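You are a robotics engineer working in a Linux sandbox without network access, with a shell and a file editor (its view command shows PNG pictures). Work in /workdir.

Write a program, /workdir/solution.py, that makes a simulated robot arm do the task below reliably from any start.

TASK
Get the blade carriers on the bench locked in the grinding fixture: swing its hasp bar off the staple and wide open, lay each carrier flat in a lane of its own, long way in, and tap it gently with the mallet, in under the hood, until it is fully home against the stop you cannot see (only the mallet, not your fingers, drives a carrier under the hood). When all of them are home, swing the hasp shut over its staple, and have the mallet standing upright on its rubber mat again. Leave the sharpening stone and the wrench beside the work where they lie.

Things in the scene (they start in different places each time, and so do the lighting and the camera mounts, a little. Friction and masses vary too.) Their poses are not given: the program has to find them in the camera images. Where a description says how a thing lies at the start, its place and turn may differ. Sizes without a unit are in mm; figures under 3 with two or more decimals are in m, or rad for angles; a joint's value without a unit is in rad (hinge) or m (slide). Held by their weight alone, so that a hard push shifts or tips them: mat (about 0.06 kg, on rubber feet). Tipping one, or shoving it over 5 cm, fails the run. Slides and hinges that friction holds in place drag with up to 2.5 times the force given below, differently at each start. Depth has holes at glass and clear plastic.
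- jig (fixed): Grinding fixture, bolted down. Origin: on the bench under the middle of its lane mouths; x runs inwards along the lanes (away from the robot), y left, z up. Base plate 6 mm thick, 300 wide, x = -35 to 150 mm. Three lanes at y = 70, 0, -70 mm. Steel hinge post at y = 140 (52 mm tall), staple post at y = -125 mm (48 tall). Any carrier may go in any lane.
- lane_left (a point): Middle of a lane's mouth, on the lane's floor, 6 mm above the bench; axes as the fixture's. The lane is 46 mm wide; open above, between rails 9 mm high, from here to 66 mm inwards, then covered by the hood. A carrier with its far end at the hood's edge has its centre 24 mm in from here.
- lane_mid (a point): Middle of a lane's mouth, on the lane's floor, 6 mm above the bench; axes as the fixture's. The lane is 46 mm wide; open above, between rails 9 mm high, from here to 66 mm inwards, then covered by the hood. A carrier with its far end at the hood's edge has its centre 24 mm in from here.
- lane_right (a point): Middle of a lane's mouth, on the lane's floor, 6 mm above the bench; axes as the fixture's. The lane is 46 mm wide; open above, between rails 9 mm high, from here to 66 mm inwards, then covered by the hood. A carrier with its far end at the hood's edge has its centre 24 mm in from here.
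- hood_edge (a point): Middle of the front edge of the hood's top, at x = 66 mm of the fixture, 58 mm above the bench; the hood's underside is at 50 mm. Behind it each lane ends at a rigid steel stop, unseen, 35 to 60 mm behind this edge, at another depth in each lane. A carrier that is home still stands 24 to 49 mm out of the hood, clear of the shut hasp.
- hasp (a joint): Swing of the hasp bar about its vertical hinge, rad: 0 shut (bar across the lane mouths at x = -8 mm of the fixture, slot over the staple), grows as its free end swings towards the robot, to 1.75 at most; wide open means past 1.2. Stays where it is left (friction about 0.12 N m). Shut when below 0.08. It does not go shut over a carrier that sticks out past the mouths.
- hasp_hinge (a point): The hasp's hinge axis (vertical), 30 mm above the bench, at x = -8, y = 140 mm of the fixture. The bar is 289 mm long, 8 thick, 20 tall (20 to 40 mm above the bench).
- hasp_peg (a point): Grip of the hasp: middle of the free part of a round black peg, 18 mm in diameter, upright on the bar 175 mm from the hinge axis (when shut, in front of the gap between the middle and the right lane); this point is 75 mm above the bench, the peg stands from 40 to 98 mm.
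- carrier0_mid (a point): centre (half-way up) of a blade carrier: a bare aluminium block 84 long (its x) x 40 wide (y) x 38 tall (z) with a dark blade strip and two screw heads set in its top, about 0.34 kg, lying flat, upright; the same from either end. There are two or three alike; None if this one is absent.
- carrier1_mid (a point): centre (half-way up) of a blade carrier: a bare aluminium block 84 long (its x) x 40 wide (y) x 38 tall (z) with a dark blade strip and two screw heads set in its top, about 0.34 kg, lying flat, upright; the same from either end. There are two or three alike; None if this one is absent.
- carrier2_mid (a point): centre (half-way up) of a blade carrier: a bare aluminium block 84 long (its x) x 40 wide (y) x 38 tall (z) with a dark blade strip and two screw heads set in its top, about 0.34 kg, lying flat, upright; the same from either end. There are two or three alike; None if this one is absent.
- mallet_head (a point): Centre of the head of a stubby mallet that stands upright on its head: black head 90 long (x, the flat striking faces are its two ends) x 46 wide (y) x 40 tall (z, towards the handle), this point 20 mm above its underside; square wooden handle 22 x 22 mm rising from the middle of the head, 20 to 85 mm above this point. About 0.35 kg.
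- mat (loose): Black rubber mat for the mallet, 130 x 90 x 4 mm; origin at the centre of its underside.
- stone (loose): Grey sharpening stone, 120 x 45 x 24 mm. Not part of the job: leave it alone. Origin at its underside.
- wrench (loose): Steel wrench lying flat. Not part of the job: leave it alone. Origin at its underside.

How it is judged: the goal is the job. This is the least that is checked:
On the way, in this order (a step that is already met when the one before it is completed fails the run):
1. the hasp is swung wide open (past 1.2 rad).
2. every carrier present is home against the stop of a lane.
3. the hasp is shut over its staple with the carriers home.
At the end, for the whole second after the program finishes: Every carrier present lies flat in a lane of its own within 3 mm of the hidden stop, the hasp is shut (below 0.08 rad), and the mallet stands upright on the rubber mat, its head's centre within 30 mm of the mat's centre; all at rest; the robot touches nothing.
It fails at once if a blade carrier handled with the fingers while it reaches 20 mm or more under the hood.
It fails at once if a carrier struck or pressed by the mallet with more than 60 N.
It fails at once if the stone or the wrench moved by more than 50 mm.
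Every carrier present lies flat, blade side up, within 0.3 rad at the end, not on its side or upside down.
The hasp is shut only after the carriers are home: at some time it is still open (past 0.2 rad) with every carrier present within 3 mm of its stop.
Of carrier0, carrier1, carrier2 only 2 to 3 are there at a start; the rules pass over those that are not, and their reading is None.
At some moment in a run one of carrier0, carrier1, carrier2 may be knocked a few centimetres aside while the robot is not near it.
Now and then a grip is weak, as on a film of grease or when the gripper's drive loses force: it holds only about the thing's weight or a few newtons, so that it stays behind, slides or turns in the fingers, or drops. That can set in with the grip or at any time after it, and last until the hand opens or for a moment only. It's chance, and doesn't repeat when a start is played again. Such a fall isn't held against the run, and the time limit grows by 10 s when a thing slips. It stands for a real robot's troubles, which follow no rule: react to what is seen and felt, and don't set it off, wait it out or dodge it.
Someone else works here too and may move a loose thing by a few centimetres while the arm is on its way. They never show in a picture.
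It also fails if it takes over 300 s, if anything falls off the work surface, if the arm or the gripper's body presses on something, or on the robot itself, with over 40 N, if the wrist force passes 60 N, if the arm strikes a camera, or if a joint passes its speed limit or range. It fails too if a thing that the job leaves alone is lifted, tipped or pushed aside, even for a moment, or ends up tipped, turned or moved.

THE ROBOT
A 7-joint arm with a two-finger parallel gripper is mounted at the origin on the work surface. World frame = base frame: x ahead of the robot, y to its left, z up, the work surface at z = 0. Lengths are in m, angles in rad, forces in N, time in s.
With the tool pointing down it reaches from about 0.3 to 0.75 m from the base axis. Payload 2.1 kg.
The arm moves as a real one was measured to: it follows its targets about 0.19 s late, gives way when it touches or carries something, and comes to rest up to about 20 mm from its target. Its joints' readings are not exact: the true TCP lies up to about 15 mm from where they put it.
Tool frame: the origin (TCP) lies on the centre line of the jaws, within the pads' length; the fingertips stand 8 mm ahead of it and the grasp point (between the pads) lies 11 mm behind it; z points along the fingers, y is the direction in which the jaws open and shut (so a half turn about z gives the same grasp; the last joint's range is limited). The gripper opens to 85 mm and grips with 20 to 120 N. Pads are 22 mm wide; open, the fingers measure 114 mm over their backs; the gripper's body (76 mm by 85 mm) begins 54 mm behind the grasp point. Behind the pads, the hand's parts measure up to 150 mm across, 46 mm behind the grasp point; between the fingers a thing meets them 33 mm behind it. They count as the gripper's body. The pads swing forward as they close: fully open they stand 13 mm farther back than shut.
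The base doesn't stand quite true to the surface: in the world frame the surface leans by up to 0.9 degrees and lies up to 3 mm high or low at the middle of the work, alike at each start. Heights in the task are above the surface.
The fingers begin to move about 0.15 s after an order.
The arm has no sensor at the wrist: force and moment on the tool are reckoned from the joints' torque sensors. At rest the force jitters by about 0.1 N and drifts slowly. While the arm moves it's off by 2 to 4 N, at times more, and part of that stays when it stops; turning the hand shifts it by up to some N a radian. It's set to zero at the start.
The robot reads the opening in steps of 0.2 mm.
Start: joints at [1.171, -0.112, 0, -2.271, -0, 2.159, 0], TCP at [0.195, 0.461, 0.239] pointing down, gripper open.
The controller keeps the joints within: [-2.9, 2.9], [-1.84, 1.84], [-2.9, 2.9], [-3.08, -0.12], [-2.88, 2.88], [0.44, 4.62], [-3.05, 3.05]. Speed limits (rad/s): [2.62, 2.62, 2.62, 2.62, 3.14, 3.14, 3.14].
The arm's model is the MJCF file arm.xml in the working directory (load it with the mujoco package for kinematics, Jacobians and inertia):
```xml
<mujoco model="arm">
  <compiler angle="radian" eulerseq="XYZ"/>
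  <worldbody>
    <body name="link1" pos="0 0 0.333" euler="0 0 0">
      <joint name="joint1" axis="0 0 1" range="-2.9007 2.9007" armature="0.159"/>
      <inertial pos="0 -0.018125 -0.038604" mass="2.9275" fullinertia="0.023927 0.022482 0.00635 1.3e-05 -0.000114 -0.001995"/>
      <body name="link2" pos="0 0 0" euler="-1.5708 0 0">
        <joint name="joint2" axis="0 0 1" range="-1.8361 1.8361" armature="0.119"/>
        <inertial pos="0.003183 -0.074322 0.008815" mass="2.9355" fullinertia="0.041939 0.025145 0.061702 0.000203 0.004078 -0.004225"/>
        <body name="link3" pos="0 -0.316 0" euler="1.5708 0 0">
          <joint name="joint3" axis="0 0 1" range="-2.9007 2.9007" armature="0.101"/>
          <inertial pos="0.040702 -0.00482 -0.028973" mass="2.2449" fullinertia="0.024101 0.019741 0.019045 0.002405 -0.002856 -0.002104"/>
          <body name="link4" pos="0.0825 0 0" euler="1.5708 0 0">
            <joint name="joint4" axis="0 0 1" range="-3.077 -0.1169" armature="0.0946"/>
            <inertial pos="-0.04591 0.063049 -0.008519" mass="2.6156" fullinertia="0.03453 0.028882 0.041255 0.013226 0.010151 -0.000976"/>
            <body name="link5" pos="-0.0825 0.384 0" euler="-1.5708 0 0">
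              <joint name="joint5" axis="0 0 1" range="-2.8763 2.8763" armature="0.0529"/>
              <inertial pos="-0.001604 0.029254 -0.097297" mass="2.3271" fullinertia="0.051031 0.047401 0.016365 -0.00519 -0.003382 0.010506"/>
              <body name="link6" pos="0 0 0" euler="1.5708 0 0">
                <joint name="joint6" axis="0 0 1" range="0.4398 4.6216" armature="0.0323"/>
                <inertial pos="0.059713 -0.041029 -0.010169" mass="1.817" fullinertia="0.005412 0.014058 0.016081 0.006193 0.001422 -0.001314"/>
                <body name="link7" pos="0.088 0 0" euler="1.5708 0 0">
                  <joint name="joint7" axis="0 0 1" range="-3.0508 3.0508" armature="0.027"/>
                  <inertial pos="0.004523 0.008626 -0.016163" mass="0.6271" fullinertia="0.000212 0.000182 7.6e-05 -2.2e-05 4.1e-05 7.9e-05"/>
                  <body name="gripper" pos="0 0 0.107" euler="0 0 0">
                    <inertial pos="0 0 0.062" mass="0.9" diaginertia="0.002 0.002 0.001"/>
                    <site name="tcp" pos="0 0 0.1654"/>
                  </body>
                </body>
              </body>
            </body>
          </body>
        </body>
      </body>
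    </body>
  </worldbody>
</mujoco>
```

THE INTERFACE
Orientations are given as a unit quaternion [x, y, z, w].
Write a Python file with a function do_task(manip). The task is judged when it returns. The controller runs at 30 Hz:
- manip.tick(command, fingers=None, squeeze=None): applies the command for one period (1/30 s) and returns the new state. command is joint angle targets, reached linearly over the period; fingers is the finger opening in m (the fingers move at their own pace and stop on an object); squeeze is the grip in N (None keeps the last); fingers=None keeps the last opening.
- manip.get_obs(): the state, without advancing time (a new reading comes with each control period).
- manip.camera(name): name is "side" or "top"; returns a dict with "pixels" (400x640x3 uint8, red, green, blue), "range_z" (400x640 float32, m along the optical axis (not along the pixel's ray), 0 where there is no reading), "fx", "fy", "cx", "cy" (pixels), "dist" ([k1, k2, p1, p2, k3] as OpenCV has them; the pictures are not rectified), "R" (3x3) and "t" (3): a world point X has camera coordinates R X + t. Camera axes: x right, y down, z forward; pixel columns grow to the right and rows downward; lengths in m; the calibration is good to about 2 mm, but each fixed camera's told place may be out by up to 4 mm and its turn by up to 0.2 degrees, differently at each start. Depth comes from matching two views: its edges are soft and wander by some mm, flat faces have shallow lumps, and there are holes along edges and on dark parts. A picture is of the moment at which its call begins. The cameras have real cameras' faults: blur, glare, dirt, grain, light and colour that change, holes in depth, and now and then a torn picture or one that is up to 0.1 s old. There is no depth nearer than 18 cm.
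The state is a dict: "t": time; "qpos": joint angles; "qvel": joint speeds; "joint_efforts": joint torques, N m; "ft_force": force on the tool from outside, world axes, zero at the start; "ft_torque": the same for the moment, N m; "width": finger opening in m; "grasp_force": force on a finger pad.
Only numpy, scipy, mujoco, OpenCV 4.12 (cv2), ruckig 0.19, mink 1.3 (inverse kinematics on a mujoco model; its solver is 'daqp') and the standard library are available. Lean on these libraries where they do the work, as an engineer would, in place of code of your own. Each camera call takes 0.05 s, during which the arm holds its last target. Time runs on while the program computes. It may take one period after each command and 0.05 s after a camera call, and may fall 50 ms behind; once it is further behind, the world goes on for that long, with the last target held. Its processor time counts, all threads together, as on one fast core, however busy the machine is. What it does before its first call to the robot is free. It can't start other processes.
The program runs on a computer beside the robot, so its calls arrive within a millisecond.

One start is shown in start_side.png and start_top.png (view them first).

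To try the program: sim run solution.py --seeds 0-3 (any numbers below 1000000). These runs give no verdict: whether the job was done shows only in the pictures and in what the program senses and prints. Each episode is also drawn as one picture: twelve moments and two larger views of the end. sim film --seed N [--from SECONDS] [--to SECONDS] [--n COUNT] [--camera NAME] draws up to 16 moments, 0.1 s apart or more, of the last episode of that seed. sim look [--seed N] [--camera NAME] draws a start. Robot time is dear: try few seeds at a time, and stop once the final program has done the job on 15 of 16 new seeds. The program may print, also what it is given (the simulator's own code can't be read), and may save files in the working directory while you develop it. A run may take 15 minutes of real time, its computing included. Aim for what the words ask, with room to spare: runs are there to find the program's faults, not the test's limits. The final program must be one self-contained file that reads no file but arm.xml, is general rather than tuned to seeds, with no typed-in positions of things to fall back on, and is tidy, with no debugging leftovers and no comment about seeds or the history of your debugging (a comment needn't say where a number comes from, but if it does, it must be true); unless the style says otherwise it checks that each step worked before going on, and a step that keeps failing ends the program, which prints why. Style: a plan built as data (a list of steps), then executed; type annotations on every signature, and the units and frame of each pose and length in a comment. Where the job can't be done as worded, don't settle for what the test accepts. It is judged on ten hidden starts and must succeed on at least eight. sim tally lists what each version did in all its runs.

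View /workdir/start_side.png

View /workdir/start_top.png

```bash
cd /workdir; ls -la; sim --help; sim run --help; sim film --help; sim look --help; nproc; python -V
```

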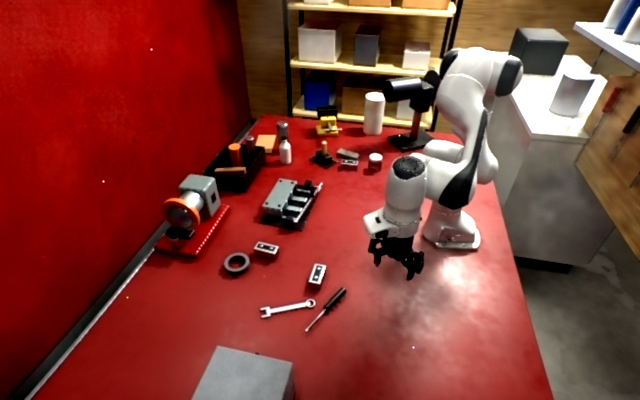

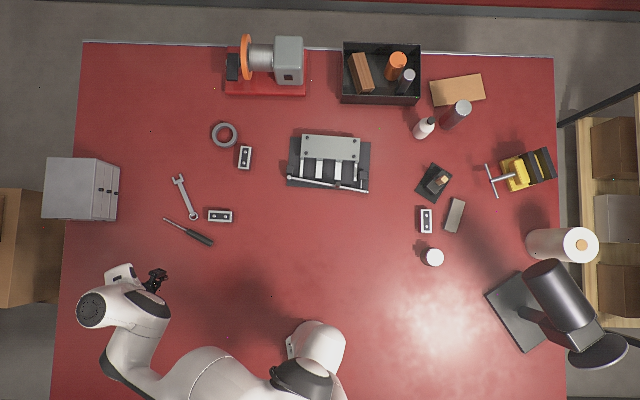

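```text
total 656
drwxr-xr-x  3 agent agent   4096 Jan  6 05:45 .
drwxr-xr-x 23 root  root    4096 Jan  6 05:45 ..
-rw-r--r--  1 agent agent   2519 Jan  1  1970 arm.xml
drwxr-xr-x  2 agent agent   4096 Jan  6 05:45 pics
-rw-r--r--  1 agent agent 282483 Jan  1  1970 start_side.png
-rw-r--r--  1 agent agent 371766 Jan  1  1970 start_top.png
usage: sim [-h] {run,look,film,tally} ...

positional arguments:
  {run,look,film,tally}

options:
  -h, --help            show this help message and exit
usage: sim run [-h] [--seeds SEEDS] [--film] program

positional arguments:
  program

options:
  -h, --help     show this help message and exit
  --seeds SEEDS
  --film
usage: sim film [-h] [--seed SEED] [--from START] [--to STOP] [--n N]
                [--camera CAMERA]

options:
  -h, --help       show this help message and exit
  --seed SEED
  --from START
  --to STOP
  --n N
  --camera CAMERA
usage: sim look [-h] [--seed SEED] [--camera CAMERA]

options:
  -h, --help       show this help message and exit
  --seed SEED
  --camera CAMERA
4
Python 3.13.15
```

```bash
cd /workdir; mkdir -p dev data; cat > dev/grab.py <<'E'
import pickle, time, os, numpy as np
def do_task(manip):
    d={'obs':manip.get_obs()}
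    for n in ('top','side'):
        d[n]=[manip.camera(n) for _ in range(8)]
    k=len(os.listdir('/workdir/data'))
    name='/workdir/data/s_%.4f.pkl'%abs(d['top'][0]['t'][0]*10)
    pickle.dump(d,open(name,'wb'))
    print(name, d['obs'] if k==0 else '')
    for n in ('top','side'):
        c=d[n][0]; print(n,{k:np.round(v,3).tolist() for k,v in c.items() if k not in('pixels','range_z')}, -np.array(c['R']).T@c['t'])
E
time sim run dev/grab.py --seeds 0-11; ls data pics
```

```text
seed 0: ran (2.1 s)
  peaks (forces smoothed over 0.04 s; joint_speed as a share of its limit): {'wrist_N': 0.05, 'joint_speed': 0.0}
  printed:
    /workdir/data/s_0.1666.pkl 
    top {'fx': 384.544, 'fy': 384.544, 'cx': 319.5, 'cy': 199.5, 'dist': [-0.0, 0.0, 0.0, 0.0, 0.0], 'R': [[0.012, -1.0, 0.006], [-0.992, -0.013, -0.123], [0.124, -0.005, -0.992]], 't': [-0.017, 0.505, 1.362]} [ 0.33326254 -0.00364461  1.41401449]
    side {'fx': 354.9, 'fy': 354.9, 'cx': 319.5, 'cy': 199.5, 'dist': [-0.05, 0.06, 0.0, 0.0, 0.0], 'R': [[-0.973, -0.229, -0.017], [-0.129, 0.604, -0.786], [0.19, -0.763, -0.618]], 't': [0.489, 0.128, 1.4]} [0.22616449 1.1032109  0.97382223]
seed 1: ran (2.1 s)
  peaks (forces smoothed over 0.04 s; joint_speed as a share of its limit): {'wrist_N': 0.05, 'joint_speed': 0.0}
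  printed:
    /workdir/data/s_0.2883.pkl 
    top {'fx': 384.544, 'fy': 384.544, 'cx': 319.5, 'cy': 199.5, 'dist': [-0.0, 0.0, 0.0, 0.0, 0.0], 'R': [[0.014, -0.999, 0.029], [-0.992, -0.017, -0.126], [0.127, -0.027, -0.992]], 't': [-0.029, 0.51, 1.343]} [0.33532557 0.01617802 1.39739925]
    side {'fx': 354.9, 'fy': 354.9, 'cx': 319.5, 'cy': 199.5, 'dist': [-0.05, 0.06, 0.0, 0.0, 0.0], 'R': [[-0.979, -0.204, -0.015], [-0.114, 0.605, -0.788], [0.17, -0.77, -0.615]], 't': [0.477, 0.126, 1.403]} [0.2426465  1.10082812 0.96964676]
seed 2: ran (2.1 s)
  peaks (forces smoothed over 0.04 s; joint_speed as a share of its limit): {'wrist_N': 0.05, 'joint_speed': 0.0}
  printed:
    /workdir/data/s_0.1511.pkl 
    top {'fx': 384.544, 'fy': 384.544, 'cx': 319.5, 'cy': 199.5, 'dist': [-0.0, 0.0, 0.0, 0.0, 0.0], 'R': [[0.003, -1.0, -0.02], [-0.993, -0.001, -0.12], [0.12, 0.02, -0.993]], 't': [0.015, 0.497, 1.346]} [ 0.33140418 -0.01152973  1.39652085]
    side {'fx': 354.9, 'fy': 354.9, 'cx': 319.5, 'cy': 199.5, 'dist': [-0.05, 0.06, 0.0, 0.0, 0.0], 'R': [[-0.971, -0.241, 0.002], [-0.149, 0.594, -0.79], [0.189, -0.767, -0.613]], 't': [0.486, 0.146, 1.408]} [0.22698647 1.11055139 0.97714124]
seed 3: ran (2.1 s)
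  peaks (forces smoothed over 0.04 s; joint_speed as a share of its limit): {'wrist_N': 0.05, 'joint_speed': 0.0}
  printed:
    /workdir/data/s_0.2249.pkl {'t': 0.0, 'qpos': array([ 1.17100126e+00, -1.08155182e-01, -2.08276467e-04, -2.27418307e+00,
            3.10617019e-06,  2.15873252e+00,  1.04892468e-06]), 'qvel': array([ 3.58872881e-04,  2.27935393e-03, -7.11205346e-04, -1.82041098e-03,
            8.38733083e-05, -2.18750808e-03,  8.34662776e-04]), 'joint_efforts': array([ 4.28627797e-01, -2.76188938e+01,  3.47675773e-01,  2.36035075e+01,
            6.66504501e-01,  2.62958339e+00,  1.00782483e-03]), 'ft_force': array([0., 0., 0.]), 'ft_torque': array([-0.00217076, -0.00301775, -0.00461466]), 'grasp_force': 0.0, 'width': 0.08549999999999999}
    top {'fx': 384.544, 'fy': 384.544, 'cx': 319.5, 'cy': 199.5, 'dist': [-0.0, 0.0, 0.0, 0.0, 0.0], 'R': [[0.015, -1.0, 0.002], [-0.996, -0.015, -0.089], [0.089, -0.0, -0.996]], 't': [-0.022, 0.486, 1.393]} [ 0.36007661 -0.01497027  1.43027483]
    side {'fx': 354.9, 'fy': 354.9, 'cx': 319.5, 'cy': 199.5, 'dist': [-0.05, 0.06, 0.0, 0.0, 0.0], 'R': [[-0.975, -0.22, -0.002], [-0.136, 0.61, -0.781], [0.173, -0.761, -0.625]], 't': [0.485, 0.109, 1.408]} [0.24373796 1.1117534  0.96586722]
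seed 4: ran (2.1 s)
  peaks (forces smoothed over 0.04 s; joint_speed as a share of its limit): {'wrist_N': 0.05, 'joint_speed': 0.0}
  printed:
    /workdir/data/s_0.0707.pkl 
    top {'fx': 384.544, 'fy': 384.544, 'cx': 319.5, 'cy': 199.5, 'dist': [-0.0, 0.0, 0.0, 0.0, 0.0], 'R': [[-0.026, -1.0, 0.003], [-0.992, 0.025, -0.123], [0.123, -0.006, -0.992]], 't': [-0.007, 0.524, 1.368]} [ 0.35126013 -0.01255953  1.42245311]
    side {'fx': 354.9, 'fy': 354.9, 'cx': 319.5, 'cy': 199.5, 'dist': [-0.05, 0.06, 0.0, 0.0, 0.0], 'R': [[-0.971, -0.239, -0.024], [-0.129, 0.603, -0.787], [0.202, -0.761, -0.616]], 't': [0.502, 0.119, 1.399]} [0.21930592 1.11298601 0.96729956]
seed 5: ran (2.1 s)
  peaks (forces smoothed over 0.04 s; joint_speed as a share of its limit): {'wrist_N': 0.05, 'joint_speed': 0.0}
  printed:
    /workdir/data/s_0.1745.pkl 
    top {'fx': 384.544, 'fy': 384.544, 'cx': 319.5, 'cy': 199.5, 'dist': [-0.0, 0.0, 0.0, 0.0, 0.0], 'R': [[-0.006, -1.0, 0.011], [-0.993, 0.004, -0.115], [0.115, -0.011, -0.993]], 't': [-0.017, 0.5, 1.381]} [ 0.33768477 -0.00392759  1.42931114]
    side {'fx': 354.9, 'fy': 354.9, 'cx': 319.5, 'cy': 199.5, 'dist': [-0.05, 0.06, 0.0, 0.0, 0.0], 'R': [[-0.979, -0.204, -0.027], [-0.107, 0.616, -0.781], [0.176, -0.761, -0.625]], 't': [0.48, 0.117, 1.413]} [0.23345545 1.10068062 0.98669929]
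seed 6: ran (2.1 s)
  peaks (forces smoothed over 0.04 s; joint_speed as a share of its limit): {'wrist_N': 0.05, 'joint_speed': 0.0}
  printed:
    /workdir/data/s_0.2936.pkl 
    top {'fx': 384.544, 'fy': 384.544, 'cx': 319.5, 'cy': 199.5, 'dist': [-0.0, 0.0, 0.0, 0.0, 0.0], 'R': [[0.017, -1.0, 0.017], [-0.99, -0.02, -0.138], [0.139, -0.015, -0.99]], 't': [-0.029, 0.521, 1.335]} [3.30862035e-01 2.66185660e-04 1.39447550e+00]
    side {'fx': 354.9, 'fy': 354.9, 'cx': 319.5, 'cy': 199.5, 'dist': [-0.05, 0.06, 0.0, 0.0, 0.0], 'R': [[-0.973, -0.229, -0.015], [-0.129, 0.602, -0.788], [0.19, -0.765, -0.616]], 't': [0.495, 0.107, 1.407]} [0.2287235  1.12496667 0.95870457]
seed 7: ran (2.1 s)
  peaks (forces smoothed over 0.04 s; joint_speed as a share of its limit): {'wrist_N': 0.05, 'joint_speed': 0.0}
  printed:
    /workdir/data/s_0.0665.pkl 
    top {'fx': 384.544, 'fy': 384.544, 'cx': 319.5, 'cy': 199.5, 'dist': [-0.0, 0.0, 0.0, 0.0, 0.0], 'R': [[0.029, -1.0, -0.004], [-0.99, -0.028, -0.137], [0.136, 0.008, -0.991]], 't': [-0.007, 0.509, 1.348]} [ 0.32058102 -0.00351388  1.40526895]
    side {'fx': 354.9, 'fy': 354.9, 'cx': 319.5, 'cy': 199.5, 'dist': [-0.05, 0.06, 0.0, 0.0, 0.0], 'R': [[-0.976, -0.216, -0.035], [-0.109, 0.617, -0.78], [0.19, -0.757, -0.625]], 't': [0.485, 0.102, 1.392]} [0.21939628 1.09612599 0.96639013]
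seed 8: ran (2.1 s)
  peaks (forces smoothed over 0.04 s; joint_speed as a share of its limit): {'wrist_N': 0.05, 'joint_speed': 0.0}
  printed:
    /workdir/data/s_0.1875.pkl 
    top {'fx': 384.544, 'fy': 384.544, 'cx': 319.5, 'cy': 199.5, 'dist': [-0.0, 0.0, 0.0, 0.0, 0.0], 'R': [[0.022, -1.0, 0.016], [-0.992, -0.024, -0.121], [0.122, -0.013, -0.992]], 't': [-0.019, 0.505, 1.379]} [0.33384911 0.01148867 1.43008784]
    side {'fx': 354.9, 'fy': 354.9, 'cx': 319.5, 'cy': 199.5, 'dist': [-0.05, 0.06, 0.0, 0.0, 0.0], 'R': [[-0.972, -0.235, 0.006], [-0.148, 0.591, -0.793], [0.182, -0.772, -0.609]], 't': [0.502, 0.142, 1.409]} [0.25162888 1.12200659 0.96751078]
seed 9: ran (2.1 s)
  peaks (forces smoothed over 0.04 s; joint_speed as a share of its limit): {'wrist_N': 0.05, 'joint_speed': 0.0}
  printed:
    /workdir/data/s_0.0638.pkl 
    top {'fx': 384.544, 'fy': 384.544, 'cx': 319.5, 'cy': 199.5, 'dist': [-0.0, 0.0, 0.0, 0.0, 0.0], 'R': [[0.018, -1.0, -0.007], [-0.992, -0.017, -0.125], [0.125, 0.009, -0.992]], 't': [-0.006, 0.521, 1.359]} [ 0.34753643 -0.00998699  1.41365082]
    side {'fx': 354.9, 'fy': 354.9, 'cx': 319.5, 'cy': 199.5, 'dist': [-0.05, 0.06, 0.0, 0.0, 0.0], 'R': [[-0.969, -0.248, -0.008], [-0.148, 0.602, -0.784], [0.2, -0.759, -0.62]], 't': [0.499, 0.119, 1.412]} [0.21878808 1.12350017 0.97254507]
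seed 10: ran (2.1 s)
  peaks (forces smoothed over 0.04 s; joint_speed as a share of its limit): {'wrist_N': 0.05, 'joint_speed': 0.0}
  printed:
    /workdir/data/s_0.3277.pkl 
    top {'fx': 384.544, 'fy': 384.544, 'cx': 319.5, 'cy': 199.5, 'dist': [-0.0, 0.0, 0.0, 0.0, 0.0], 'R': [[-0.029, -0.999, -0.023], [-0.992, 0.031, -0.126], [0.127, 0.019, -0.992]], 't': [0.033, 0.507, 1.365]} [ 0.33019985 -0.00955751  1.41789407]
    side {'fx': 354.9, 'fy': 354.9, 'cx': 319.5, 'cy': 199.5, 'dist': [-0.05, 0.06, 0.0, 0.0, 0.0], 'R': [[-0.968, -0.25, 0.01], [-0.16, 0.586, -0.794], [0.193, -0.77, -0.608]], 't': [0.501, 0.145, 1.408]} [0.23715036 1.12470624 0.96545748]
seed 11: ran (2.1 s)
  peaks (forces smoothed over 0.04 s; joint_speed as a share of its limit): {'wrist_N': 0.05, 'joint_speed': 0.0}
  printed:
    /workdir/data/s_0.0998.pkl 
    top {'fx': 384.544, 'fy': 384.544, 'cx': 319.5, 'cy': 199.5, 'dist': [-0.0, 0.0, 0.0, 0.0, 0.0], 'R': [[-0.003, -1.0, -0.008], [-0.995, 0.003, -0.097], [0.097, 0.008, -0.995]], 't': [0.01, 0.483, 1.391]} [ 0.34626441 -0.00233632  1.431069  ]
    side {'fx': 354.9, 'fy': 354.9, 'cx': 319.5, 'cy': 199.5, 'dist': [-0.05, 0.06, 0.0, 0.0, 0.0], 'R': [[-0.975, -0.218, -0.032], [-0.11, 0.605, -0.789], [0.191, -0.766, -0.614]], 't': [0.505, 0.137, 1.388]} [0.24217477 1.08950995 0.97634358]
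12 run
data:
s_0.0638.pkl
s_0.0665.pkl
s_0.0707.pkl
s_0.0998.pkl
s_0.1511.pkl
s_0.1666.pkl
s_0.1745.pkl
s_0.1875.pkl
s_0.2249.pkl
s_0.2883.pkl
s_0.2936.pkl
s_0.3277.pkl

pics:

real	0m36.957s
user	0m0.028s
sys	0m0.005s
```

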